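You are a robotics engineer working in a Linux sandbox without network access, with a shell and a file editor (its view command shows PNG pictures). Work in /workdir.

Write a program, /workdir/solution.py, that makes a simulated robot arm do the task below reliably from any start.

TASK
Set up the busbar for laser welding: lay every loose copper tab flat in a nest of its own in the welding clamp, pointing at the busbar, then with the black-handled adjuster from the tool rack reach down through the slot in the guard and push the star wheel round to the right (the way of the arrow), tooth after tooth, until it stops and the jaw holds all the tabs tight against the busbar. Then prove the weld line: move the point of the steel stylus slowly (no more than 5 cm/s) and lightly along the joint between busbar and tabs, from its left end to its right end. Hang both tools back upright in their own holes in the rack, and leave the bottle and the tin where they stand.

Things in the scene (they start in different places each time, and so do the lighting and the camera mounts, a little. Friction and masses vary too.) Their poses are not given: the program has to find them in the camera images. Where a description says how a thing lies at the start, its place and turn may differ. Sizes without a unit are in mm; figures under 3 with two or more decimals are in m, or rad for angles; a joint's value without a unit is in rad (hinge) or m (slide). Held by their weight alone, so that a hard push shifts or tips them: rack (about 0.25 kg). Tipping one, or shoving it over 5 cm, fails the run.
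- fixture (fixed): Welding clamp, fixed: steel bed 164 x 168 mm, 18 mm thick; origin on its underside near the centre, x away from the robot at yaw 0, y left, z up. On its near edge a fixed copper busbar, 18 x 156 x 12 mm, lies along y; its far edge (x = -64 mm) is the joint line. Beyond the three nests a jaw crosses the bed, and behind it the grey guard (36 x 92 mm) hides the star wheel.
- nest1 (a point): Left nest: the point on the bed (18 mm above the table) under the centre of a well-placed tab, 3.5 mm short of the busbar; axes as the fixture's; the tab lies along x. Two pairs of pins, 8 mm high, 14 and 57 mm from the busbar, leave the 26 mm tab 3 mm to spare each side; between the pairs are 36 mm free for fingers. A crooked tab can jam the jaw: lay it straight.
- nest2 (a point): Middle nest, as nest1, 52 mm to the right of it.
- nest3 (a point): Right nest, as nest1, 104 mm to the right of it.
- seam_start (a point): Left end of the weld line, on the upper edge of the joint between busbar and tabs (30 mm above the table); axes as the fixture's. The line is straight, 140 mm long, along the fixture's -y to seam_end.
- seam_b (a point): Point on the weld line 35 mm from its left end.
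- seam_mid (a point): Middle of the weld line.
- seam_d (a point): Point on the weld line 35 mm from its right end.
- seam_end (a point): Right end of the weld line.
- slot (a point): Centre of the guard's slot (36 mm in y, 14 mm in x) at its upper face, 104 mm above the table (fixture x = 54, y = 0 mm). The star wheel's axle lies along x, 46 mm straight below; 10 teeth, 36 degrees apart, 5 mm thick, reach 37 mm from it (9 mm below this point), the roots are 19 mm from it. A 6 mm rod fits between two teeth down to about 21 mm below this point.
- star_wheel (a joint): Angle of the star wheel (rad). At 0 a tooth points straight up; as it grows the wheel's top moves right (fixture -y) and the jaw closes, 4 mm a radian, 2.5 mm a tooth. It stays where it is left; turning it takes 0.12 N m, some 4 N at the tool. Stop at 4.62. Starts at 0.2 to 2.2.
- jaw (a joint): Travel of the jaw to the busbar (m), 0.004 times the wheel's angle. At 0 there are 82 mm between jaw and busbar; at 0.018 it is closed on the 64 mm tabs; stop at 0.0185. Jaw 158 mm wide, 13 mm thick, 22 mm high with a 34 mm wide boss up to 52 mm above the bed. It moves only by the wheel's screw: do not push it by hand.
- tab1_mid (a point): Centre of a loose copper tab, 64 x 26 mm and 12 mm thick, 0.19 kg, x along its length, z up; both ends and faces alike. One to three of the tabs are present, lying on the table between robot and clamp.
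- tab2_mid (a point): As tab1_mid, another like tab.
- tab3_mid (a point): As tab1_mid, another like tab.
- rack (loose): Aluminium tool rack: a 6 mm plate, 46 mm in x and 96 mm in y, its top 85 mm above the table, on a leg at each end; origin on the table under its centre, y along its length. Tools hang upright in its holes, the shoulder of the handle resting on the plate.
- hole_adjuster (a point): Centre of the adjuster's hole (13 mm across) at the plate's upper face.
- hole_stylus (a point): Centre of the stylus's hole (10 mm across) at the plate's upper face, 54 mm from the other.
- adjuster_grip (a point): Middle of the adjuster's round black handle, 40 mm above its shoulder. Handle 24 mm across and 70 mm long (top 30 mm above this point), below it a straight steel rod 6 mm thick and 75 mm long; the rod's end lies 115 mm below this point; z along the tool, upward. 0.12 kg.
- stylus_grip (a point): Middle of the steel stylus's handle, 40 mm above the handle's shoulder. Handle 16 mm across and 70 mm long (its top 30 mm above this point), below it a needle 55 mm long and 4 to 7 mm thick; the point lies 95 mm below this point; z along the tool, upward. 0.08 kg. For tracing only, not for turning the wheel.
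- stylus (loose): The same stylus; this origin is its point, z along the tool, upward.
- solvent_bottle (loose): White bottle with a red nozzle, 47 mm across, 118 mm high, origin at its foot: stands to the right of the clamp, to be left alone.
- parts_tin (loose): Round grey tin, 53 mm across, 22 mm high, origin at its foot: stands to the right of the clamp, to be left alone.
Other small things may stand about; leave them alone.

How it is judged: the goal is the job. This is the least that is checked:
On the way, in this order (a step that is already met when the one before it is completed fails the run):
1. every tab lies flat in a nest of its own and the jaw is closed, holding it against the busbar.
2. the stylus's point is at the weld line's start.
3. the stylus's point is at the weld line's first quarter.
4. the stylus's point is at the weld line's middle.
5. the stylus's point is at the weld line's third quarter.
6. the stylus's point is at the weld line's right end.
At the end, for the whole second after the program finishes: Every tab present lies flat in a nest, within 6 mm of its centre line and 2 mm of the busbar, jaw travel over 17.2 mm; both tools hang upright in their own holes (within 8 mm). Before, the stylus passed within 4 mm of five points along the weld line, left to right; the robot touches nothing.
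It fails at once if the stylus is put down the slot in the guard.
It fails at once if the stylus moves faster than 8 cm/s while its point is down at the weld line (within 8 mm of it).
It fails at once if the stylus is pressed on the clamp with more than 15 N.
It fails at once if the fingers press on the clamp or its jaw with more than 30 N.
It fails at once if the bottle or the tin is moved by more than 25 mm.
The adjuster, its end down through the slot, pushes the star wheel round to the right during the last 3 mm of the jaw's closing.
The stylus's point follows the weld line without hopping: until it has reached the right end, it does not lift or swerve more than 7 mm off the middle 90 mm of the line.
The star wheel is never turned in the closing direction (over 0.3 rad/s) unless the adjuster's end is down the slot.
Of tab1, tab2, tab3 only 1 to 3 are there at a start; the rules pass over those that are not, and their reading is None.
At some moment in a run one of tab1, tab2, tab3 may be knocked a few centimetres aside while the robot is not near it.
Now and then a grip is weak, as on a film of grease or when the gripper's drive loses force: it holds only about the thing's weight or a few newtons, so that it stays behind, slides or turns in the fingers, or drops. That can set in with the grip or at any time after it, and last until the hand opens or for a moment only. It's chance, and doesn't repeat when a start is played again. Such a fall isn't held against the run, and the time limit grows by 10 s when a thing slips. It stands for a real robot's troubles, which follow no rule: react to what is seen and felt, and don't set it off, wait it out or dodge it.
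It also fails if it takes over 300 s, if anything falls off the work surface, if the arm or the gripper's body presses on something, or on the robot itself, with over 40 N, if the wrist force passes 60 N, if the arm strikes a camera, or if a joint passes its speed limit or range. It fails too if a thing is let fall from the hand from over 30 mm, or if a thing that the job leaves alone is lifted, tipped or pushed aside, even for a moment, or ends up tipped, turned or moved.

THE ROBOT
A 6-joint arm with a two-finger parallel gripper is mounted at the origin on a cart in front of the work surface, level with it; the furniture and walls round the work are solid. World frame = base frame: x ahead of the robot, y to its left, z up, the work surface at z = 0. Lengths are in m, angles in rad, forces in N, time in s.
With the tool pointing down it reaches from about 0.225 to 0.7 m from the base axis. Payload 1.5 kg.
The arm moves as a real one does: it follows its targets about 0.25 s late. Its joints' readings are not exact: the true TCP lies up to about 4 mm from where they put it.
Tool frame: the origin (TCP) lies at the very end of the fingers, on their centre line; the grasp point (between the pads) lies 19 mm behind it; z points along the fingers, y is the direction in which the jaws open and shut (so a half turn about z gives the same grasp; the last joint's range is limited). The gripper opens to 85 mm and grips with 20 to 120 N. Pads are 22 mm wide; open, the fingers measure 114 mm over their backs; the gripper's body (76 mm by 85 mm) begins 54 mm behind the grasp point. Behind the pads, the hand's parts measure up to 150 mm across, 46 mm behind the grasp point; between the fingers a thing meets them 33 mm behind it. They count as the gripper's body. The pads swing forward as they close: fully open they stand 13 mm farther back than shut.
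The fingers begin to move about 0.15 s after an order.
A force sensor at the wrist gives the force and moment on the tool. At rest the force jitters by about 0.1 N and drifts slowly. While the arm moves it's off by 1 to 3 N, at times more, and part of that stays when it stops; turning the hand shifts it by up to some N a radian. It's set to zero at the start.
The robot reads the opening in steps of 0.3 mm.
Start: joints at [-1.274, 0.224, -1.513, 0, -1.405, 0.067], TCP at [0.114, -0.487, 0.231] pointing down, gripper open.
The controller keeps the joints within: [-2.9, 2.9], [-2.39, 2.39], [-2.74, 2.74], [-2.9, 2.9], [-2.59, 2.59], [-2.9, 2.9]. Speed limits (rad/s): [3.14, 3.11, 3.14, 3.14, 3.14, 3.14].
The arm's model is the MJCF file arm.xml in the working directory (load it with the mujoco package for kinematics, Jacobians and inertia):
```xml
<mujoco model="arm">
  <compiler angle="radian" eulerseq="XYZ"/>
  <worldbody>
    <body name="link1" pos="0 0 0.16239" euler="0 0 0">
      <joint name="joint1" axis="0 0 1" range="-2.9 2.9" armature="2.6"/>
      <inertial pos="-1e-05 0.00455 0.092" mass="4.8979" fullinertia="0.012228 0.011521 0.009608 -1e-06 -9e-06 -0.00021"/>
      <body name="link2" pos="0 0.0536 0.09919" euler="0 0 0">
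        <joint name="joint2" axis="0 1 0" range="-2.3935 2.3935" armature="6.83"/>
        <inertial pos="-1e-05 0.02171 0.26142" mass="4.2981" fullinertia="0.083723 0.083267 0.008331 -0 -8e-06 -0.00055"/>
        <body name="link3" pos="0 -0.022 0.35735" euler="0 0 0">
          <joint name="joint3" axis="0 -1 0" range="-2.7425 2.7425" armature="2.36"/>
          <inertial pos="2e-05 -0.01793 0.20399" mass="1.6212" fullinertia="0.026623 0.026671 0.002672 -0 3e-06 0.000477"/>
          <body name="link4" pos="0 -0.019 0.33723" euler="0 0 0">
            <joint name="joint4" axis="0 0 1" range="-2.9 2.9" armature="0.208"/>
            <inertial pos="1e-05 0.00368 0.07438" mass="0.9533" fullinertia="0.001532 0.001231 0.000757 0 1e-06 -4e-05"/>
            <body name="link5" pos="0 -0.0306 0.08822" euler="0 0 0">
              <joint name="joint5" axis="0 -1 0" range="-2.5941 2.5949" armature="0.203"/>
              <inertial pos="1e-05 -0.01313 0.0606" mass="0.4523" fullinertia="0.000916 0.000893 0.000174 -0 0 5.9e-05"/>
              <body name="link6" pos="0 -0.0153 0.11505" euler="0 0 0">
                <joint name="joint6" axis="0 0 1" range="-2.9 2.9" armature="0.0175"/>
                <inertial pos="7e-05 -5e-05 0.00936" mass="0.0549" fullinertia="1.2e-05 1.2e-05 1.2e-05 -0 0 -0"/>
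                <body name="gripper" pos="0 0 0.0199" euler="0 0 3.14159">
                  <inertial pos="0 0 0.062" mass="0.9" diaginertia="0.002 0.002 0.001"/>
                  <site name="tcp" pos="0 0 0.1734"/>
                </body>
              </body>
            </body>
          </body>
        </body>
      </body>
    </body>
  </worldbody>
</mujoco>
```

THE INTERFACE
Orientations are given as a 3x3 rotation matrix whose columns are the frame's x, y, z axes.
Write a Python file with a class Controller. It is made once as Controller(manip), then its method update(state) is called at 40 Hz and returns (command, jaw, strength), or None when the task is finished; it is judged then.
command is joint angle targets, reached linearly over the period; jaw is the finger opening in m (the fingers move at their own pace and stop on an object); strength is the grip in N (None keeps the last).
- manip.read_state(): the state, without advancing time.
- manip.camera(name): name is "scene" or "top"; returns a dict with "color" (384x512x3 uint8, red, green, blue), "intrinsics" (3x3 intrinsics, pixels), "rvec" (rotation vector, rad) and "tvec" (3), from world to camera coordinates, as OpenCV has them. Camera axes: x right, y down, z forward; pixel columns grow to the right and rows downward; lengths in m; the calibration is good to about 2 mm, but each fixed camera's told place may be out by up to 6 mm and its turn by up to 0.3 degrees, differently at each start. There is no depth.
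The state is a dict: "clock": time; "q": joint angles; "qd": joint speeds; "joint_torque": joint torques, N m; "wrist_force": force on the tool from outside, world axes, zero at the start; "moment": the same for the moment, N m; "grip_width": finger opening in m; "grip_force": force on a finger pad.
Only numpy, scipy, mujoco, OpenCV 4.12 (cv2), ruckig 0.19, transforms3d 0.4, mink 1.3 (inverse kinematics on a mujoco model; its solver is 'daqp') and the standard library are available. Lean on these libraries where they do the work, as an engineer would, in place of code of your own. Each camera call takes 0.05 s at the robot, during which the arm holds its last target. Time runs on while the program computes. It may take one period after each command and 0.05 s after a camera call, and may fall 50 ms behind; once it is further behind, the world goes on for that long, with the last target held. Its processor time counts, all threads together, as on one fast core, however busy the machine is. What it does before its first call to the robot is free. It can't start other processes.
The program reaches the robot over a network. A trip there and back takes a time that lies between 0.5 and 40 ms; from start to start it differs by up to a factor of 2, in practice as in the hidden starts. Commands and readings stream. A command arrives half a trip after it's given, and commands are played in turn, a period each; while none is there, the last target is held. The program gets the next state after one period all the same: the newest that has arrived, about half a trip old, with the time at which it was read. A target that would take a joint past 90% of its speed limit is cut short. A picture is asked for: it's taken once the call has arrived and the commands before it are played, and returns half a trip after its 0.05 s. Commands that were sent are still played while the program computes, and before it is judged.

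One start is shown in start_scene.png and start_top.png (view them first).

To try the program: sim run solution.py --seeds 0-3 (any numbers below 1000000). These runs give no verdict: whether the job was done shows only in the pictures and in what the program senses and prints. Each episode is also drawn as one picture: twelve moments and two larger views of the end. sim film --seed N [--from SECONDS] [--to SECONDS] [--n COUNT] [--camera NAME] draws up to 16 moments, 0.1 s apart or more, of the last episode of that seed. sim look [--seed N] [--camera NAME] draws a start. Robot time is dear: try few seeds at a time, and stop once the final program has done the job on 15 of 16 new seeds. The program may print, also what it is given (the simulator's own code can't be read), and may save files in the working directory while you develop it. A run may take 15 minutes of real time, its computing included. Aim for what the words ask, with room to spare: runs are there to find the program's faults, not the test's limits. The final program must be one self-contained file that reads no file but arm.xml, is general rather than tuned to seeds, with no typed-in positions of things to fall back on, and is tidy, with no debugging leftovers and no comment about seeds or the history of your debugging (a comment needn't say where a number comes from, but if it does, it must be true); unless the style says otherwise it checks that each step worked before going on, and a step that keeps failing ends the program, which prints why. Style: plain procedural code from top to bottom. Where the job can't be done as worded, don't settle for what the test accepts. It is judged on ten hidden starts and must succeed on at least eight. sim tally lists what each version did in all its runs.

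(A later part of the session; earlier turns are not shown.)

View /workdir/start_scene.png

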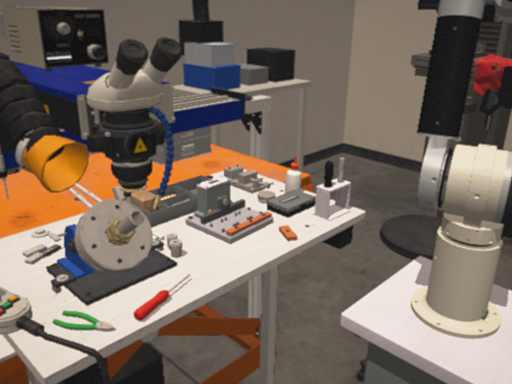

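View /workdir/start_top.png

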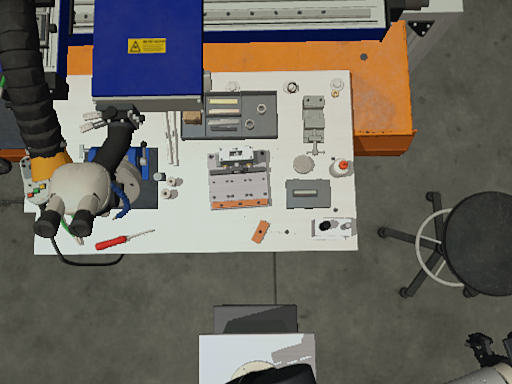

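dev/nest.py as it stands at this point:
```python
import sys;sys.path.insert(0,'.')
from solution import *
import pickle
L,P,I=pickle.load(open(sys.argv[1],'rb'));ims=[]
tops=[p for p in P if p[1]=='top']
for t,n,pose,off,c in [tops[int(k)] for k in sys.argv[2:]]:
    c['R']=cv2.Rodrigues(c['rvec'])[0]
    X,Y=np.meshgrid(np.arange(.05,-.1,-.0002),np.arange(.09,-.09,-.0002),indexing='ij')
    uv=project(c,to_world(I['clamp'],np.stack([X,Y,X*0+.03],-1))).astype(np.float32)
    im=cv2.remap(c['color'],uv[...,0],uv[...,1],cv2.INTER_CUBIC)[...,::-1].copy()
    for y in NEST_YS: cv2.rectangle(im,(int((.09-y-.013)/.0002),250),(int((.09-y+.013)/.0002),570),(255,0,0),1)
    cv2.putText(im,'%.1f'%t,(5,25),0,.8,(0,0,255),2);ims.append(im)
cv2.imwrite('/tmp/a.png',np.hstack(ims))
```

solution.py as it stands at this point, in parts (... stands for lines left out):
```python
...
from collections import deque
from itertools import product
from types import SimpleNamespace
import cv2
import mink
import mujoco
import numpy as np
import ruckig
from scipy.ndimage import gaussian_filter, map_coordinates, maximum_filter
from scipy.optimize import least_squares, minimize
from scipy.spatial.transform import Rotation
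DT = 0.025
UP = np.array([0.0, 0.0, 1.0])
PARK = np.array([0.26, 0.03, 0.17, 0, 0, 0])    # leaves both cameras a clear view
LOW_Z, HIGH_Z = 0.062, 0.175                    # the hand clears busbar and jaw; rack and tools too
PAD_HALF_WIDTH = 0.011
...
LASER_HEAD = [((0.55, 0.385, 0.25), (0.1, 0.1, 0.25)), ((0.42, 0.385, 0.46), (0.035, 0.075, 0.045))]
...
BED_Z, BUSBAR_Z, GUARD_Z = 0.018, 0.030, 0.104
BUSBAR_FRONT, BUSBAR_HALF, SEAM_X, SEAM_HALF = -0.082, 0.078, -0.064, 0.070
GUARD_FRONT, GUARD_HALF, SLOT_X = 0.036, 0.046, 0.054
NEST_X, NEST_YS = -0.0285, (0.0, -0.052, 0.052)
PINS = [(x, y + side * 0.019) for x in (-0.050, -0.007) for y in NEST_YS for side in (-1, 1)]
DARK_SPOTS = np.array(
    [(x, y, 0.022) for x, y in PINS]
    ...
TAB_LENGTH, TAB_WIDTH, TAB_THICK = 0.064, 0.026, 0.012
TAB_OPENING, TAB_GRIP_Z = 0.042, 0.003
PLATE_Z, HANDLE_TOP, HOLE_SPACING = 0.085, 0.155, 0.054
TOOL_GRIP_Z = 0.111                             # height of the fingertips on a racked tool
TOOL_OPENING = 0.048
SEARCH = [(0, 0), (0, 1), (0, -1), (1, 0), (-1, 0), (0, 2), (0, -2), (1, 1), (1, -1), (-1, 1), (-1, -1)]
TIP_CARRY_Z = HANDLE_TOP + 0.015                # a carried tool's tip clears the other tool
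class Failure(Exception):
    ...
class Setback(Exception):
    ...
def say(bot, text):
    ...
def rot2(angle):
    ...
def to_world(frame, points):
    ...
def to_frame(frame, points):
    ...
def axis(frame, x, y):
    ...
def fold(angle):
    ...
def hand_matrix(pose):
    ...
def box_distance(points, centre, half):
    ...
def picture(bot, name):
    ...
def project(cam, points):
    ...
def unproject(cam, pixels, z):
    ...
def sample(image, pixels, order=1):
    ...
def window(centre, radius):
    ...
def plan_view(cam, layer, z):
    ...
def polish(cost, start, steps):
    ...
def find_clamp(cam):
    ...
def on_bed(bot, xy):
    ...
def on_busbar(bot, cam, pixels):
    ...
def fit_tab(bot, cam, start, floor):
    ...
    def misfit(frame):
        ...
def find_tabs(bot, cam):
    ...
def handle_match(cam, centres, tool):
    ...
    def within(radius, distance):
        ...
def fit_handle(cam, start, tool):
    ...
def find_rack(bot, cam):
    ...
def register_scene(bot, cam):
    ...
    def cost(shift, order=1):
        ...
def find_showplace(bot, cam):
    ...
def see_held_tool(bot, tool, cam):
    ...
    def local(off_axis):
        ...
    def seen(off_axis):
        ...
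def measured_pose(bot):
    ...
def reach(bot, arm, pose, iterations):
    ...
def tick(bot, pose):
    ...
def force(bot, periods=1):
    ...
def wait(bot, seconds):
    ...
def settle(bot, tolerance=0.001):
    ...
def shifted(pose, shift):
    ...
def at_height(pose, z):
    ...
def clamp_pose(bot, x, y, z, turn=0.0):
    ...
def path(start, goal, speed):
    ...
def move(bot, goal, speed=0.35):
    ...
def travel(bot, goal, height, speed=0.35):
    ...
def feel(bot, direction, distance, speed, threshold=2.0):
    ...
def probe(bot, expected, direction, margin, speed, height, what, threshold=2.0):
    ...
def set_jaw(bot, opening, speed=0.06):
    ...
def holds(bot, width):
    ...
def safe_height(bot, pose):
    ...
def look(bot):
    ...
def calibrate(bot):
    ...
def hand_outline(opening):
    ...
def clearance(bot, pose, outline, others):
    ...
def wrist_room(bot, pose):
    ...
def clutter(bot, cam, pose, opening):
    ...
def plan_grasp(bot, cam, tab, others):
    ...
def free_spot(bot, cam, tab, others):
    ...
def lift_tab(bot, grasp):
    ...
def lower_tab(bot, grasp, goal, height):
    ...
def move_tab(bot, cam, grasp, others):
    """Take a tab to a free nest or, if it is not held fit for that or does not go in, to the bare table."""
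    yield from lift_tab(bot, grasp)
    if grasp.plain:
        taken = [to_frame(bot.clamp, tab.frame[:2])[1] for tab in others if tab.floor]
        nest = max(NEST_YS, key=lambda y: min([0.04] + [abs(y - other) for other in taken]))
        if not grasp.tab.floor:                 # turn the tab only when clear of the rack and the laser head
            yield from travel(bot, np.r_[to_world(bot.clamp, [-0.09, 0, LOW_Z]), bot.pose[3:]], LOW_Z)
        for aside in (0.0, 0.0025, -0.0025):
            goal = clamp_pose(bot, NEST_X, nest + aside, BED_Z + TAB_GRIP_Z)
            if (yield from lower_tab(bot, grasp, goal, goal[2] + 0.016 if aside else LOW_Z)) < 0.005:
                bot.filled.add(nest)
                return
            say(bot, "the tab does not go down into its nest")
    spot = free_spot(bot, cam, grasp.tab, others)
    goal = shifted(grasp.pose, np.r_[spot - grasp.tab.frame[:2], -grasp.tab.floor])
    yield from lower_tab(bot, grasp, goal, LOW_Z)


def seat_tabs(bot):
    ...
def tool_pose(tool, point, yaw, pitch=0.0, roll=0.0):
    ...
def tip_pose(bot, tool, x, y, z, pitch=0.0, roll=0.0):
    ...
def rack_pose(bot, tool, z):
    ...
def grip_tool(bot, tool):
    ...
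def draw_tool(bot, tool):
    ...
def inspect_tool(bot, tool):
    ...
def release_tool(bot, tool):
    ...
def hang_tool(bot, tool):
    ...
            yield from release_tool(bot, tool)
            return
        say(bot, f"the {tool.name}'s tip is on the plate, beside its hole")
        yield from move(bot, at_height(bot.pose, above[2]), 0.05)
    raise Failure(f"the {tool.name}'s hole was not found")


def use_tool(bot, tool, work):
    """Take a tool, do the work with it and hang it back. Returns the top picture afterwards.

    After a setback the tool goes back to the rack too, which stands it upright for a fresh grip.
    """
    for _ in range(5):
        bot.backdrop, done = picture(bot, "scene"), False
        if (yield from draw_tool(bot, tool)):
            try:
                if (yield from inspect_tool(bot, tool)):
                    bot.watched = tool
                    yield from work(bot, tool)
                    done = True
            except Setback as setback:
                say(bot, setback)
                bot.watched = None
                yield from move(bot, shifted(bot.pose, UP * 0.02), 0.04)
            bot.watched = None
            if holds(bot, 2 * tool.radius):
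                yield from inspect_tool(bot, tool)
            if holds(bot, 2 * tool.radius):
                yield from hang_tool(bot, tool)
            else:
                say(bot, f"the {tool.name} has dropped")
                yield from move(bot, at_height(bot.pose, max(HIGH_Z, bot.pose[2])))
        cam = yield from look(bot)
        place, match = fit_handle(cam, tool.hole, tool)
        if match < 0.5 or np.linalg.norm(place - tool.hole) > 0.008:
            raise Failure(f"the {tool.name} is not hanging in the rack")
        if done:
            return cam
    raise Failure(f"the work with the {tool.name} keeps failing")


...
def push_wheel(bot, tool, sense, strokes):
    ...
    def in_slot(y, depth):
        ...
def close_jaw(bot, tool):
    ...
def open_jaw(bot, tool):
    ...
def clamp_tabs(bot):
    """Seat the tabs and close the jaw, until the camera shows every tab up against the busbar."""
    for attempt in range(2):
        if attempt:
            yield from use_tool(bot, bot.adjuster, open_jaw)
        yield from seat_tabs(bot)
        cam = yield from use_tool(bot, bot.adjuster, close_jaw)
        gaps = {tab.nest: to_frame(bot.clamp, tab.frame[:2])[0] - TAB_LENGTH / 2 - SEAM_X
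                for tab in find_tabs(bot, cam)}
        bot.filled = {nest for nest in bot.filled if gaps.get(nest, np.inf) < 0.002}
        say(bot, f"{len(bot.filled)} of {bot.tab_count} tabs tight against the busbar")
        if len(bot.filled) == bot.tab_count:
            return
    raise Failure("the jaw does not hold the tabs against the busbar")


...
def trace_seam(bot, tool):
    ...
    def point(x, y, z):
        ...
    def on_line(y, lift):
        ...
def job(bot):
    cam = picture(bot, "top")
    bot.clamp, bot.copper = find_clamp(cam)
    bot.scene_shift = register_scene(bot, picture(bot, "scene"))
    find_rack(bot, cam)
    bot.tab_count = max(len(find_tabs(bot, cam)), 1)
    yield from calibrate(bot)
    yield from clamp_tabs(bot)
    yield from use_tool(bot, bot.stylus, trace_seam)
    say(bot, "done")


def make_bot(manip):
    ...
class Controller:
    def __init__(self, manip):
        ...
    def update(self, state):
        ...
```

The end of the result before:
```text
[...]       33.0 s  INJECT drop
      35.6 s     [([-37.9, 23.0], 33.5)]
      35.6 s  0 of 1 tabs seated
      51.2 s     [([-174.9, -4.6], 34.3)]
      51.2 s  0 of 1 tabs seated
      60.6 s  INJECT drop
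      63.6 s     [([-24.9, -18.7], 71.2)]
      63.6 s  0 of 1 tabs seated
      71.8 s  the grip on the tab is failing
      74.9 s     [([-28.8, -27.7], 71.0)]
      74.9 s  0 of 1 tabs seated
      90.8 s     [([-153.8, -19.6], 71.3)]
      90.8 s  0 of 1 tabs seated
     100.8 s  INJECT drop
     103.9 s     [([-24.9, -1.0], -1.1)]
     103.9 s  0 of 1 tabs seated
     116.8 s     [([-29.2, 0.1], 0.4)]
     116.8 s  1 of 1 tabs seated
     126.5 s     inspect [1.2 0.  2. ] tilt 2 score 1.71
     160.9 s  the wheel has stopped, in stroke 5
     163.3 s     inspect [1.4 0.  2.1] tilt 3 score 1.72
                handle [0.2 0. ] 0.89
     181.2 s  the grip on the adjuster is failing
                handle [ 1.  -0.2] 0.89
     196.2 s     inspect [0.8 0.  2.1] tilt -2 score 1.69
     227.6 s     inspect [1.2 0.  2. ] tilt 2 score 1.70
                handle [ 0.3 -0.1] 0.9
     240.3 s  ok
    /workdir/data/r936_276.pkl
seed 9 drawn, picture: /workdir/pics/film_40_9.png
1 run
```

```bash
cd /workdir; python dev/nest.py data/r936_276.pkl -3 -1; python - <<'E'
exec(open('dev/ed.py').read())
rep('''        for aside in (0.0, 0.0025, -0.0025):
            goal = clamp_pose(bot, NEST_X, nest + aside, BED_Z + TAB_GRIP_Z)
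            if (yield from lower_tab(bot, grasp, goal, goal[2] + 0.016 if aside else LOW_Z)) < 0.005:
''','''        for dx, dy in ((0, 0), (0.003, 0), (0.001, 0.0025), (0.001, -0.0025)):
            goal = clamp_pose(bot, NEST_X + dx, nest + dy, BED_Z + TAB_GRIP_Z)
            if (yield from lower_tab(bot, grasp, goal, goal[2] + 0.016 if dx else LOW_Z)) < 0.005:
''')
rep('''        place, match = fit_handle(cam, tool.hole, tool)
        if match < 0.5 or np.linalg.norm(place - tool.hole) > 0.008:
            raise Failure(f"the {tool.name} is not hanging in the rack")
''','''        check_rack(bot, cam)
''')
rep('''def use_tool(''','''def check_rack(bot, cam):
    """Make sure that both tools hang upright where they should, and note just where."""
    for tool in (bot.adjuster, bot.stylus):
        place, match = fit_handle(cam, tool.hole, tool)
        if match < 0.45 or np.linalg.norm(place - tool.hole) > 0.01:
            raise Failure(f"the {tool.name} is not hanging in the rack")
        tool.hole = place


def use_tool(''')
rep('''        say(bot, f"{len(bot.filled)} of {bot.tab_count} tabs tight against the busbar")
''','''        say(bot, f"{len(bot.filled)} of {bot.tab_count} tabs tight against the busbar,"
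                 f" gaps {np.round(1000 * np.array(list(gaps.values())), 1)} mm")
''')
rep('say(bot, "done")','say(bot, "done; both tools hang in the rack")')
save()
E
cat solution.py; awk 'length>115' solution.py
```

View /tmp/a.png

```text
"""Set up a busbar for laser welding: nest the tabs, close the clamp, trace the weld line.

The job is the generator `job` at the bottom; every `yield` in this file is one control period.
Positions are kept in the world as the top camera sees it. `bot.world`, found by touching the
clamp, takes them to the arm's own coordinates. A hand pose is (x, y, z, yaw, pitch, roll);
pitch turns the hand about the axis along which the fingers shut.
"""
from collections import deque
from itertools import product
from types import SimpleNamespace

import cv2
import mink
import mujoco
import numpy as np
import ruckig
from scipy.ndimage import gaussian_filter, map_coordinates, maximum_filter
from scipy.optimize import least_squares, minimize
from scipy.spatial.transform import Rotation

DT = 0.025
UP = np.array([0.0, 0.0, 1.0])
PARK = np.array([0.26, 0.03, 0.17, 0, 0, 0])    # leaves both cameras a clear view
LOW_Z, HIGH_Z = 0.062, 0.175                    # the hand clears busbar and jaw; rack and tools too
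PAD_HALF_WIDTH = 0.011
# Kept free of the wrist: the bench's fixed laser head and its eyepieces (centre, half size).
LASER_HEAD = [((0.55, 0.385, 0.25), (0.1, 0.1, 0.25)), ((0.42, 0.385, 0.46), (0.035, 0.075, 0.045))]

# The clamp, in its own frame.
BED_Z, BUSBAR_Z, GUARD_Z = 0.018, 0.030, 0.104
BUSBAR_FRONT, BUSBAR_HALF, SEAM_X, SEAM_HALF = -0.082, 0.078, -0.064, 0.070
GUARD_FRONT, GUARD_HALF, SLOT_X = 0.036, 0.046, 0.054
NEST_X, NEST_YS = -0.0285, (0.0, -0.052, 0.052)
PINS = [(x, y + side * 0.019) for x in (-0.050, -0.007) for y in NEST_YS for side in (-1, 1)]
DARK_SPOTS = np.array(
    [(x, y, 0.022) for x, y in PINS]
    + [(-0.0745, y, 0.031) for y in NEST_YS]
    + [(0.068, y, 0.022) for y in (-0.0735, 0.0735)]
    + [(x, y, GUARD_Z) for x in (0.0415, 0.068) for y in (-0.04, 0.04)])   # pins and screw heads

TAB_LENGTH, TAB_WIDTH, TAB_THICK = 0.064, 0.026, 0.012
TAB_OPENING, TAB_GRIP_Z = 0.042, 0.003

PLATE_Z, HANDLE_TOP, HOLE_SPACING = 0.085, 0.155, 0.054
TOOL_GRIP_Z = 0.111                             # height of the fingertips on a racked tool
TOOL_OPENING = 0.048
SEARCH = [(0, 0), (0, 1), (0, -1), (1, 0), (-1, 0), (0, 2), (0, -2), (1, 1), (1, -1), (-1, 1), (-1, -1)]
TIP_CARRY_Z = HANDLE_TOP + 0.015                # a carried tool's tip clears the other tool


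class Failure(Exception):
    """A step that keeps failing; it ends the program."""


class Setback(Exception):
    """A step that went wrong and may be tried again."""


def say(bot, text):
    print(f"{bot.state['clock']:6.1f} s  {text}")


# ---------------------------------------------------------------- geometry

def rot2(angle):
    return np.array([[np.cos(angle), -np.sin(angle)], [np.sin(angle), np.cos(angle)]])


def to_world(frame, points):
    """Points given in a frame (x, y, yaw) that stands on the table, in the world."""
    points = np.array(points, float)
    points[..., :2] = points[..., :2] @ rot2(frame[2]).T + frame[:2]
    return points


def to_frame(frame, points):
    points = np.array(points, float)
    points[..., :2] = (points[..., :2] - frame[:2]) @ rot2(frame[2])
    return points


def axis(frame, x, y):
    return np.r_[rot2(frame[2]) @ [x, y], 0.0]


def fold(angle):
    """The same line's angle between -90 and 90 degrees."""
    return (angle + np.pi / 2) % np.pi - np.pi / 2


def hand_matrix(pose):
    return Rotation.from_euler("ZYX", [pose[3], pose[4], np.pi + pose[5]]).as_matrix()


def box_distance(points, centre, half):
    """Signed distance of points from a box along the axes."""
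    over = np.abs(points - centre) - half
    return np.linalg.norm(np.maximum(over, 0), axis=-1) + np.minimum(over.max(-1), 0)


# ---------------------------------------------------------------- cameras

def picture(bot, name):
    cam = dict(bot.manip.camera(name))
    cam["R"] = cv2.Rodrigues(np.asarray(cam["rvec"], float))[0]
    cam["eye"] = -cam["R"].T @ cam["tvec"]
    red, green, blue = cam["color"].astype(np.float32).transpose(2, 0, 1)
    cam["grey"] = (red + green + blue) / 3
    warmth = (red - blue) / (red + blue + 20)
    cam["white"] = np.percentile(cam["grey"], 90)
    warmth -= np.median(warmth[cam["grey"] >= cam["white"]])
    cam["copper"] = np.where(green - blue > 0.15 * (red - blue), warmth, 0)
    return cam


def project(cam, points):
    p = (points @ cam["R"].T + cam["tvec"]) @ cam["intrinsics"].T
    return p[..., :2] / p[..., 2:]


def unproject(cam, pixels, z):
    """Where the rays through these pixels cross the level z."""
    pixels = np.concatenate([pixels, np.ones(pixels.shape[:-1] + (1,))], -1)
    rays = pixels @ np.linalg.inv(cam["intrinsics"]).T @ cam["R"]
    return (cam["eye"] + rays * (z - cam["eye"][2]) / rays[..., 2:])[..., :2]


def sample(image, pixels, order=1):
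    return map_coordinates(image, [pixels[..., 1], pixels[..., 0]], order=order, mode="nearest")


def window(centre, radius):
    """The pixels of a square about each centre."""
    steps = np.arange(-radius, radius + 1)
    return np.round(centre)[..., None, :] + np.stack(np.meshgrid(steps, steps), -1).reshape(-1, 2)


def plan_view(cam, layer, z):
    """The arm's reach on the level z, resampled at 2 mm, and the place of each sample."""
    x, y = np.meshgrid(np.arange(0.25, 0.72, 0.002), np.arange(-0.4, 0.4, 0.002), indexing="ij")
    points = np.stack([x, y, np.full_like(x, z)], -1)
    return sample(cam[layer], project(cam, points)), points[..., :2]


def polish(cost, start, steps):
    """Minimise a cost near a start; returns the place and the cost there."""
    simplex = np.vstack([np.zeros(len(start)), np.eye(len(start))])
    best = minimize(lambda u: cost(start + u * steps), simplex[0], method="Nelder-Mead",
                    options=dict(initial_simplex=simplex, xatol=0.05, fatol=np.inf))
    return start + best.x * steps, best.fun


def find_clamp(cam):
    """The clamp's frame, from the busbar and then the pins and screws, and the busbar's colour."""
    copper, xy = plan_view(cam, "copper", 0.025)
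    count, labels = cv2.connectedComponents((copper > 0.13).astype(np.uint8))
    spots = gaussian_filter(cam["grey"], 0.9) - gaussian_filter(cam["grey"], 2.5)
    found = []
    for label in range(1, count):
        blob = labels == label
        if blob.sum() < 400:
            continue
        spread, axes = np.linalg.eigh(np.cov(xy[blob].T))
        width, length = np.sqrt(12 * spread)
        if 0.14 < length < 0.175 and width < 0.03:
            yaw = fold(np.arctan2(axes[1, 0], axes[0, 0]))
            start = np.r_[xy[blob].mean(0) - rot2(yaw) @ [(BUSBAR_FRONT + SEAM_X) / 2, 0], yaw]
            frame, cost = polish(lambda f: sample(spots, project(cam, to_world(f, DARK_SPOTS))).mean(),
                                 start, np.array([0.001, 0.001, 0.01]))
            found.append((cost, frame, np.median(copper[blob])))
    if not found:
        raise Failure("the clamp's busbar is not in the top picture")
    return min(found, key=lambda f: f[0])[1:]


def on_bed(bot, xy):
    return box_distance(to_frame(bot.clamp, xy), [-0.002, 0], [0.082, 0.084]) < 0


def on_busbar(bot, cam, pixels):
    local = to_frame(bot.clamp, unproject(cam, pixels, 0.026))
    return box_distance(local, [(BUSBAR_FRONT + SEAM_X) / 2, 0], [0.009, 0.078]) < 0.0025


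def fit_tab(bot, cam, start, floor):
    """The frame of the tab that lies near `start` on the level `floor`."""
    pixels = window(project(cam, np.r_[start[:2], floor]), 16)
    pixels = pixels[~on_busbar(bot, cam, pixels)]
    xy = unproject(cam, pixels, floor + TAB_THICK / 2)
    half = np.array([TAB_LENGTH, TAB_WIDTH]) / 2
    near = box_distance(to_frame(start, xy), 0, half) < 0.007
    seen = np.clip(sample(cam["copper"], pixels[near]) / bot.copper, 0, 1)

    def misfit(frame):
        return np.clip(0.5 - box_distance(to_frame(frame, xy[near]), 0, half) / 0.004, 0, 1) - seen

    return least_squares(misfit, start, x_scale=[0.001, 0.001, 0.03], xtol=1e-4).x


def find_tabs(bot, cam):
    """Every tab in the top picture: its frame, the level it lies on, and its nest or None."""
    copper, xy = plan_view(cam, "copper", 0.006)
    pixels = project(cam, np.dstack([xy, np.full(copper.shape, 0.006)]))
    cover = np.clip(copper / bot.copper, 0, 1).astype(np.float32)
    cover[on_busbar(bot, cam, pixels)] = 0
    cover[cv2.morphologyEx(cover, cv2.MORPH_OPEN, np.ones((40, 40))) > 0.5] = 0    # orange furniture
    half = np.array([TAB_LENGTH, TAB_WIDTH]) / 2
    grid = window(np.zeros(2), 20)[:, ::-1].reshape(41, 41, 2) * 0.002
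    yaws = np.radians(np.arange(-90, 90, 10))
    kernels = []
    for yaw in yaws:
        distance = box_distance(grid @ rot2(yaw), 0, half)
        inside, rim = distance < -0.001, (distance > 0.002) & (distance < 0.006)
        kernels.append((inside / inside.sum() - 0.7 * rim / rim.sum()).astype(np.float32))
    scores = np.array([cv2.filter2D(cover, -1, kernel) for kernel in kernels])
    tabs = []
    while scores.max() > 0.62 and len(tabs) < 3:
        k, i, j = np.unravel_index(scores.argmax(), scores.shape)
        floor = BED_Z if on_bed(bot, xy[i, j]) else 0.0
        frame = fit_tab(bot, cam, np.r_[unproject(cam, pixels[i, j], floor + 0.006), yaws[k]], floor)
        scores[:, box_distance(to_frame(np.r_[xy[i, j], yaws[k]], xy), 0, half) < 0.008] = 0
        middle = window(project(cam, np.r_[frame[:2], floor + TAB_THICK]), 3)
        hole = np.clip(0.8 - sample(cam["copper"], middle) / bot.copper, 0, 1)
        hole *= sample(cam["grey"], middle) < 0.85 * np.median(sample(cam["grey"], middle))
        if hole.sum() < 1:
            continue
        if floor:                               # the busbar and the jaw blur the ends of a tab on the bed
            centre = unproject(cam, hole @ middle / hole.sum(), floor + TAB_THICK)
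            frame[:2] = to_world(frame, [to_frame(frame, centre)[0], 0])
        x, y = to_frame(bot.clamp, frame[:2])
        straight = abs(fold(frame[2] - bot.clamp[2])) < np.radians(2.5)
        nests = [n for n in NEST_YS if straight and abs(y - n) < 0.004 and -0.0055 < x - NEST_X < 0.008]
        tabs.append(SimpleNamespace(frame=frame, floor=floor, nest=nests[0] if nests else None))
    return tabs


def handle_match(cam, centres, tool):
    """Correlation of the picture with the tool's upright handle, standing at each of the centres."""
    centres = np.atleast_2d(centres)
    pixels = window(project(cam, np.c_[centres, np.full(len(centres), 0.12)]), 9)
    top = unproject(cam, pixels, tool.seen_top) - centres[:, None]
    down = unproject(cam, pixels, PLATE_Z) - centres[:, None] - top
    along = np.clip(-(top * down).sum(-1) / (down * down).sum(-1), 0, 1)
    off_axis = np.linalg.norm(top + along[..., None] * down, axis=-1)

    def within(radius, distance):
        return np.clip(0.5 + (radius - distance) / 0.003, 0, 1)

    model = tool.shine * within(tool.radius - 0.0012, np.linalg.norm(top, axis=-1))
    model -= within(tool.radius, off_axis)
    weight = within(tool.radius + 0.005, off_axis)
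    weight /= weight.sum(1, keepdims=True)
    seen = sample(cam["grey"], pixels)
    seen = seen - (weight * seen).sum(1, keepdims=True)
    model -= (weight * model).sum(1, keepdims=True)
    variance = (weight * model ** 2).sum(1) * ((weight * seen ** 2).sum(1) + 100)
    return (weight * seen * model).sum(1) / np.sqrt(variance)


def fit_handle(cam, start, tool):
    place, cost = polish(lambda p: -handle_match(cam, p, tool)[0], start, 0.001)
    return place, -cost


def find_rack(bot, cam):
    """Set the rack's frame and the tools' holes, from the pair of handles on the bright plate."""
    grey, xy = plan_view(cam, "grey", 0.12)
    ring = cv2.circle(np.zeros((23, 23), np.float32), (11, 11), 10, 1, 2)
    core = cv2.dilate(grey, cv2.getStructuringElement(cv2.MORPH_ELLIPSE, (9, 9)))
    contrast = cv2.filter2D(grey, -1, ring / ring.sum()) - core
    peaks = contrast == maximum_filter(contrast, 15)
    starts = xy[peaks][np.argsort(-contrast[peaks])[:4]]
    angles = np.radians(np.arange(0, 360, 2))
    circle = HOLE_SPACING * np.c_[np.cos(angles), np.sin(angles)]
    pairs = []
    for start in starts:
        black, black_match = fit_handle(cam, start, bot.adjuster)
        if black_match < 0.7:
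            continue
        matches = handle_match(cam, black + circle, bot.stylus)
        for peak in np.nonzero((matches == maximum_filter(matches, 11, mode="wrap")) & (matches > 0.35))[0]:
            steel, steel_match = fit_handle(cam, black + circle[peak], bot.stylus)
            misplaced = abs(np.linalg.norm(steel - black) - HOLE_SPACING) / 0.01
            pairs.append((black_match + steel_match - misplaced, black, steel))
    if not pairs:
        raise Failure("the two tools are not to be seen in the rack")
    _, black, steel = max(pairs, key=lambda pair: pair[0])
    bot.adjuster.hole, bot.stylus.hole = black, steel
    bot.rack = np.r_[(black + steel) / 2, fold(np.arctan2(*(black - steel)[::-1]) - np.pi / 2)]


def register_scene(bot, cam):
    """The pixel shift that makes the scene camera agree with the top camera about the busbar."""
    corners = [(x, y, z) for x in (BUSBAR_FRONT, SEAM_X) for y in (-BUSBAR_HALF, BUSBAR_HALF)
               for z in (BED_Z, BUSBAR_Z)]
    outline = project(cam, to_world(bot.clamp, corners))
    hull = cv2.convexHull(outline.astype(np.float32))
    pixels = window(outline.mean(0), 36)
    depth = np.array([cv2.pointPolygonTest(hull, tuple(pixel), True) for pixel in pixels])
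    pixels, depth = pixels[depth > -3], depth[depth > -3]
    model = np.clip(0.5 + depth / 1.5, 0, 1)
    model -= model.mean()
    copper = np.clip(cam["copper"], 0, 0.3)

    def cost(shift, order=1):
        return -sample(copper, pixels + shift, order) @ model

    return polish(lambda shift: cost(shift, 3), min(window(np.zeros(2), 8), key=cost), 0.5)[0]


def find_showplace(bot, cam):
    """A point over the bench where a grey rod stands out against a colourful background."""
    colour = np.clip(np.ptp(cam["color"], axis=2) / 80, 0, 1)
    points = np.array(list(product(np.arange(0.44, 0.6, 0.01), np.arange(-0.05, 0.131, 0.01),
                                   np.arange(0.155, 0.2, 0.005))))
    around = np.array(list(product((-0.02, 0, 0.02), (0,), np.arange(-0.035, 0.036, 0.005))))
    return points[sample(colour, project(cam, points[:, None] + around) + bot.scene_shift).mean(1).argmax()]


def see_held_tool(bot, tool, cam):
    """The held tool's tip in the hand's frame and its tilt, from what has changed in the scene picture."""
    change = np.linalg.norm(cam["color"].astype(np.float32) - bot.backdrop["color"], axis=2)
    change = np.clip(change / 70, 0, 1)
    tilt, aside, along = np.meshgrid(np.radians(np.arange(-45, 45.1, 1.5)), np.arange(-0.009, 0.0091, 0.001),
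                                     np.arange(0.03, 0.18, 0.001), indexing="ij")
    matrix = hand_matrix(bot.pose)

    def local(off_axis):
        """Points along each possible line of the tool, which turns about the middle of the pads."""
< truncated lines 330-688 >
...    return
        if not loose:
            raise Failure("a tab is out of sight")
        grasps = [plan_grasp(bot, cam, tab, [other for other in tabs if other is not tab]) for tab in loose]
        grasp = max(grasps, key=lambda g: (g.tab.floor, g.merit, g.pose[1]))
        if grasp.merit < -0.012:
            raise Failure("there is no room for the hand at a loose tab")
        try:
            yield from move_tab(bot, cam, grasp, [tab for tab in tabs if tab is not grasp.tab])
        except Setback as setback:
            say(bot, setback)
        yield from set_jaw(bot, grasp.opening, 0.08)
        yield from move(bot, shifted(bot.pose, UP * 0.012), 0.06)
    raise Failure("the tabs could not be seated in their nests")


# ---------------------------------------------------------------- holding tools

def tool_pose(tool, point, yaw, pitch=0.0, roll=0.0):
    """The hand pose that puts the held tool's tip at a point, the tool upright or leaning."""
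    pose = np.r_[point, yaw, tool.tilt + pitch, roll]
    return shifted(pose, -hand_matrix(pose) @ tool.tip)


def tip_pose(bot, tool, x, y, z, pitch=0.0, roll=0.0):
    return tool_pose(tool, to_world(bot.clamp, [x, y, z]), bot.clamp[2], pitch, roll)


def rack_pose(bot, tool, z):
    """The tool's tip at this height on its hole's axis, the fingers shutting across the rack."""
    return tool_pose(tool, np.r_[tool.hole, z], bot.rack[2] + np.pi / 2)


def grip_tool(bot, tool):
    tool.tip, tool.tilt = np.array([0.0, 0.0, TOOL_GRIP_Z - PLATE_Z + tool.length]), 0.0
    pose = rack_pose(bot, tool, PLATE_Z - tool.length)
    bot.jaw, bot.strength = TOOL_OPENING, tool.strength
    yield from travel(bot, at_height(pose, HIGH_Z), HIGH_Z)
    yield from wait(bot, 0.15)
    yield from move(bot, pose, 0.08)
    yield from settle(bot)
    bot.unloaded = force(bot, 3)
    yield from set_jaw(bot, 2 * tool.radius - 0.01)
    yield from move(bot, shifted(bot.pose, UP * 0.004), 0.05)   # closing pads press the tool on the plate
    yield from wait(bot, 0.3)


def draw_tool(bot, tool):
    """Lift a tool straight out of its hole. Returns whether it came; if not, it is hung back."""
    yield from grip_tool(bot, tool)
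    bot.watched = tool
    try:
        yield from move(bot, rack_pose(bot, tool, PLATE_Z), 0.05)
        yield from move(bot, rack_pose(bot, tool, TIP_CARRY_Z), 0.2)
    except Setback as setback:
        say(bot, setback)
        yield from wait(bot, 0.2)
        above = rack_pose(bot, tool, PLATE_Z + 0.008)
        if holds(bot, 2 * tool.radius) and bot.pose[2] > above[2]:
            yield from move(bot, above, 0.1)
        yield from release_tool(bot, tool)
        return False
    bot.watched = None
    return True


def inspect_tool(bot, tool):
    """Show the held tool to the scene camera. Returns whether it still sits in the hand as believed."""
    point = find_showplace(bot, bot.backdrop)
    view = point - bot.backdrop["eye"]
    pose = tool_pose(tool, point, np.arctan2(view[1], view[0]) + np.pi / 2)
    yield from move(bot, at_height(bot.pose, rack_pose(bot, tool, TIP_CARRY_Z)[2]))
    if np.linalg.norm(bot.pose[:2] - tool.hole) < 0.02:     # a tool that has slid down must miss the other one
        yield from move(bot, shifted(bot.pose, axis(bot.rack, 0.04, 0)))
    yield from move(bot, pose)
    yield from settle(bot, 0.002)
    tip, tilt, score = see_held_tool(bot, tool, picture(bot, "scene"))
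    tip += tool.unseen * np.array([np.sin(tilt), 0, np.cos(tilt)])
    if score < 0.6 or np.all(np.abs(tip - tool.tip) < [0.007, 0.007, 0.0055]):
        return True
    say(bot, f"the {tool.name}'s tip has moved {np.round((tip - tool.tip) * 1000)} mm in the hand")
    tool.tip, tool.tilt = tip, tilt
    return False


def release_tool(bot, tool):
    """With the tool's tip in its hole, lower it until the shoulder rests on the plate, and let go."""
    seat, centre = rack_pose(bot, tool, PLATE_Z - tool.length)[2], bot.pose
    for a, b in SEARCH[:5]:                     # the needle's thicker part may catch on the hole's rim
        if not holds(bot, 2 * tool.radius):
            break
        if a or b:
            yield from move(bot, at_height(shifted(centre, axis(bot.rack, a, b) * 0.002), bot.pose[2] + 0.003), 0.03)
        if (yield from feel(bot, -UP, max(bot.pose[2] - seat - 0.007, 0), 0.025, 3.0)) is None:
            yield from feel(bot, -UP, 0.012, 0.008)
        if bot.pose[2] < seat + 0.012:
            break
    yield from set_jaw(bot, TOOL_OPENING)
    yield from move(bot, at_height(bot.pose, max(HIGH_Z, bot.pose[2])), 0.1)


def hang_tool(bot, tool):
    """Feel for the tool's hole, starting where the tool came out, and hang it there."""
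    above = rack_pose(bot, tool, PLATE_Z + 0.008)
    yield from travel(bot, above, rack_pose(bot, tool, TIP_CARRY_Z)[2], 0.25)
    for a, b in SEARCH:
        yield from move(bot, shifted(above, axis(bot.rack, a, b) * 0.004), 0.05)
        if (yield from feel(bot, -UP, 0.016, 0.01, 1.0)) is None:
            yield from release_tool(bot, tool)
            return
        say(bot, f"the {tool.name}'s tip is on the plate, beside its hole")
        yield from move(bot, at_height(bot.pose, above[2]), 0.05)
    raise Failure(f"the {tool.name}'s hole was not found")


def check_rack(bot, cam):
    """Make sure that both tools hang upright where they should, and note just where."""
    for tool in (bot.adjuster, bot.stylus):
        place, match = fit_handle(cam, tool.hole, tool)
        if match < 0.45 or np.linalg.norm(place - tool.hole) > 0.01:
            raise Failure(f"the {tool.name} is not hanging in the rack")
        tool.hole = place


def use_tool(bot, tool, work):
    """Take a tool, do the work with it and hang it back. Returns the top picture afterwards.

    After a setback the tool goes back to the rack too, which stands it upright for a fresh grip.
    """
    for _ in range(5):
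        bot.backdrop, done = picture(bot, "scene"), False
        if (yield from draw_tool(bot, tool)):
            try:
                if (yield from inspect_tool(bot, tool)):
                    bot.watched = tool
                    yield from work(bot, tool)
                    done = True
            except Setback as setback:
                say(bot, setback)
                bot.watched = None
                yield from move(bot, shifted(bot.pose, UP * 0.02), 0.04)
            bot.watched = None
            if holds(bot, 2 * tool.radius):
                yield from inspect_tool(bot, tool)
            if holds(bot, 2 * tool.radius):
                yield from hang_tool(bot, tool)
            else:
                say(bot, f"the {tool.name} has dropped")
                yield from move(bot, at_height(bot.pose, max(HIGH_Z, bot.pose[2])))
        cam = yield from look(bot)
        check_rack(bot, cam)
        if done:
            return cam
    raise Failure(f"the work with the {tool.name} keeps failing")


# ---------------------------------------------------------------- closing the jaw

def push_wheel(bot, tool, sense, strokes):
    """Push the star wheel a tooth a stroke, to the right for sense 1. Returns whether it has stopped."""
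    ahead, forward = axis(bot.clamp, 1, 0), axis(bot.clamp, 0, -sense)
    dx = yield from probe(bot, tip_pose(bot, tool, GUARD_FRONT - 0.003, -0.03, GUARD_Z - 0.012), ahead, 0.009,
                          0.007, tip_pose(bot, tool, 0, 0, GUARD_Z + 0.02)[2], "the guard's front", 1.2)
    dz = -(yield from probe(bot, tip_pose(bot, tool, SLOT_X + dx, -0.03, GUARD_Z), -UP, 0.008, 0.007,
                            tip_pose(bot, tool, 0, 0, GUARD_Z + 0.01)[2], "the guard's top"))

    def in_slot(y, depth):
        return tip_pose(bot, tool, SLOT_X + dx, sense * y, GUARD_Z + dz - depth)

    entry, end, clear, deep = 0.0115, -0.0125, 0.004, 0.018
    yield from settle(bot, 0.002)
    yield from move(bot, in_slot(entry, -0.004), 0.1)
    if (yield from feel(bot, -UP, 0.004 + clear, 0.01)) is not None:
        raise Setback("the adjuster does not go into the slot")
    for stroke in range(strokes):
        for y in (entry, 0.0):                  # where a tooth stands under the entry, the middle is a gap
            yield from move(bot, in_slot(y, clear), 0.08)
            if (yield from feel(bot, -UP, deep - clear, 0.02 if stroke else 0.009, 3.0)) is None:
                break
            yield from move(bot, in_slot(y, clear), 0.05)
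        else:
            raise Setback("the adjuster finds no gap between the teeth")
        stopped = (yield from feel(bot, forward, y - end, 0.022, 11.0)) is not None
        if bot.peak < 2.0 and stroke:
            raise Setback("the adjuster met no tooth")
        yield from move(bot, shifted(bot.pose, -forward * 0.003), 0.05)
        yield from move(bot, at_height(bot.pose, in_slot(0, clear)[2]), 0.06)
        if stopped:
            say(bot, f"the wheel has stopped, in stroke {stroke + 1}")
            break
    yield from move(bot, shifted(bot.pose, UP * 0.012), 0.06)
    return stopped


def close_jaw(bot, tool):
    if not (yield from push_wheel(bot, tool, 1, 9)):
        raise Setback("the wheel does not come to a stop")


def open_jaw(bot, tool):
    yield from push_wheel(bot, tool, -1, 4)


def clamp_tabs(bot):
    """Seat the tabs and close the jaw, until the camera shows every tab up against the busbar."""
    for attempt in range(2):
        if attempt:
            yield from use_tool(bot, bot.adjuster, open_jaw)
        yield from seat_tabs(bot)
        cam = yield from use_tool(bot, bot.adjuster, close_jaw)
        gaps = {tab.nest: to_frame(bot.clamp, tab.frame[:2])[0] - TAB_LENGTH / 2 - SEAM_X
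                for tab in find_tabs(bot, cam)}
        bot.filled = {nest for nest in bot.filled if gaps.get(nest, np.inf) < 0.002}
        say(bot, f"{len(bot.filled)} of {bot.tab_count} tabs tight against the busbar,"
                 f" gaps {np.round(1000 * np.array(list(gaps.values())), 1)} mm")
        if len(bot.filled) == bot.tab_count:
            return
    raise Failure("the jaw does not hold the tabs against the busbar")


# ---------------------------------------------------------------- proving the weld line

def trace_seam(bot, tool):
    """Draw the stylus's point along the joint, left to right, with a light touch.

    A joint that reverses sticks for a moment, enough to drive the point into the copper. So the
    stylus pitches over steadily as it goes, which keeps shoulder and elbow turning one way, and it
    lands while already moving. It also leans to the right, to keep the wrist off the laser head.
    """
    ahead, right = axis(bot.clamp, 1, 0), axis(bot.clamp, 0, -1)
    outward = np.sign(to_world(bot.clamp, [SEAM_X, 0, 0]) @ right)
    run_in, run_out, speed, press, lean = 0.03, 0.004, 0.02, 2.0, 0.2

    def point(x, y, z):
        return tip_pose(bot, tool, x, y, z, -outward * 0.07 * y / SEAM_HALF, lean)

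    front = tip_pose(bot, tool, BUSBAR_FRONT - 0.002, SEAM_HALF - 0.004, BUSBAR_Z - 0.006, 0.0, lean)
    yield from move(bot, shifted(front, UP * 0.07 - ahead * 0.011))
    dx = yield from probe(bot, front, ahead, 0.011, 0.006, bot.pose[2], "the busbar's front", 1.0)
    tool.tip[0] -= dx
    tool.hole = tool.hole - axis(bot.rack, 0, np.clip(dx, -0.003, 0.003))[:2]   # where the point came from
    yield from move(bot, point(BUSBAR_FRONT - 0.007, SEAM_HALF - 0.004, BUSBAR_Z + 0.006), 0.05)
    if (yield from feel(bot, ahead, 0.015, 0.02)) is not None:
        raise Setback("the stylus reaches lower than it should")
    reached = yield from feel(bot, -UP, 0.011, 0.003, 1.2)
    if reached is None:
        raise Setback("the busbar's top was not felt where it should be")
    top = BUSBAR_Z + 0.006 - reached - 0.00015

    def on_line(y, lift):
        return point(SEAM_X - 0.0005, y, top + lift)

    yield from move(bot, shifted(bot.pose, UP * 0.005), 0.03)
    yield from wait(bot, 0.3)
    yield from move(bot, shifted(bot.pose, -right * 0.02), 0.04)
    yield from move(bot, on_line(SEAM_HALF + run_in, 0.002), 0.04)
    yield from settle(bot)
    yield from wait(bot, 0.2)
    rest, lift, pressed = force(bot, 8), 0.0, []
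    for y in np.arange(SEAM_HALF + run_in, -SEAM_HALF - run_out, -speed * DT):
        hover = 0.002 * np.clip((y - SEAM_HALF - 0.004) / (run_in - 0.004), 0, 1)
        if y < SEAM_HALF - 0.002:
            bot.watched = None                  # on the line the busbar carries the point: see it through
            pressed.append((force(bot, 2) - rest)[2])
            lift = np.clip(lift + (pressed[-1] - press) * 0.00008 * DT, -0.0008, 0.002)
        yield from tick(bot, on_line(y, hover + lift))
    yield from wait(bot, 0.15)
    yield from move(bot, shifted(bot.pose, UP * 0.014), 0.03)
    yield from move(bot, shifted(bot.pose, UP * 0.01), 0.05)
    say(bot, f"weld line traced with {np.median(pressed):.1f} N, at most {max(pressed):.1f} N")
    if np.median(pressed) < 0.3:
        raise Setback("the stylus's point did not touch the weld line")


# ---------------------------------------------------------------- the job

def job(bot):
    cam = picture(bot, "top")
    bot.clamp, bot.copper = find_clamp(cam)
    bot.scene_shift = register_scene(bot, picture(bot, "scene"))
    find_rack(bot, cam)
    bot.tab_count = max(len(find_tabs(bot, cam)), 1)
    yield from calibrate(bot)
    yield from clamp_tabs(bot)
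    yield from use_tool(bot, bot.stylus, trace_seam)
    say(bot, "done; both tools hang in the rack")


def make_bot(manip):
    model = mujoco.MjModel.from_xml_path("arm.xml")
    bot = SimpleNamespace(
        manip=manip, model=model, data=mujoco.MjData(model), arm=mink.Configuration(model),
        task=mink.FrameTask("tcp", "site", position_cost=1.0, orientation_cost=0.3),
        world=np.zeros(3), table_z=0.0, forces=deque(maxlen=40), jaw=0.085, strength=60,
        watched=None, filled=set(), blocked=[],
        adjuster=SimpleNamespace(name="adjuster", radius=0.012, length=0.075, strength=100, bump=35,
                                 shine=0.15, seen_top=0.151, unseen=-0.0015),
        stylus=SimpleNamespace(name="stylus", radius=0.008, length=0.055, strength=70, bump=8,
                               shine=1.0, seen_top=HANDLE_TOP, unseen=0.003))
    bot.state = manip.read_state()
    bot.arm.update(np.array(bot.state["q"]))
    bot.pose = measured_pose(bot)
    return bot


class Controller:
    def __init__(self, manip):
        cv2.setNumThreads(1)
        self.bot = make_bot(manip)
        self.steps = job(self.bot)

    def update(self, state):
        self.bot.state = state
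        try:
            return next(self.steps, None)
        except (Failure, Setback) as reason:
            say(self.bot, f"giving up: {reason}")
            return None
        bare = (sample(cam["grey"], pixels) > 0.55 * cam["white"]) & (sample(cam["copper"], pixels) < bot.copper / 2)
            yield from move(bot, at_height(shifted(centre, axis(bot.rack, a, b) * 0.002), bot.pose[2] + 0.003), 0.03)
```

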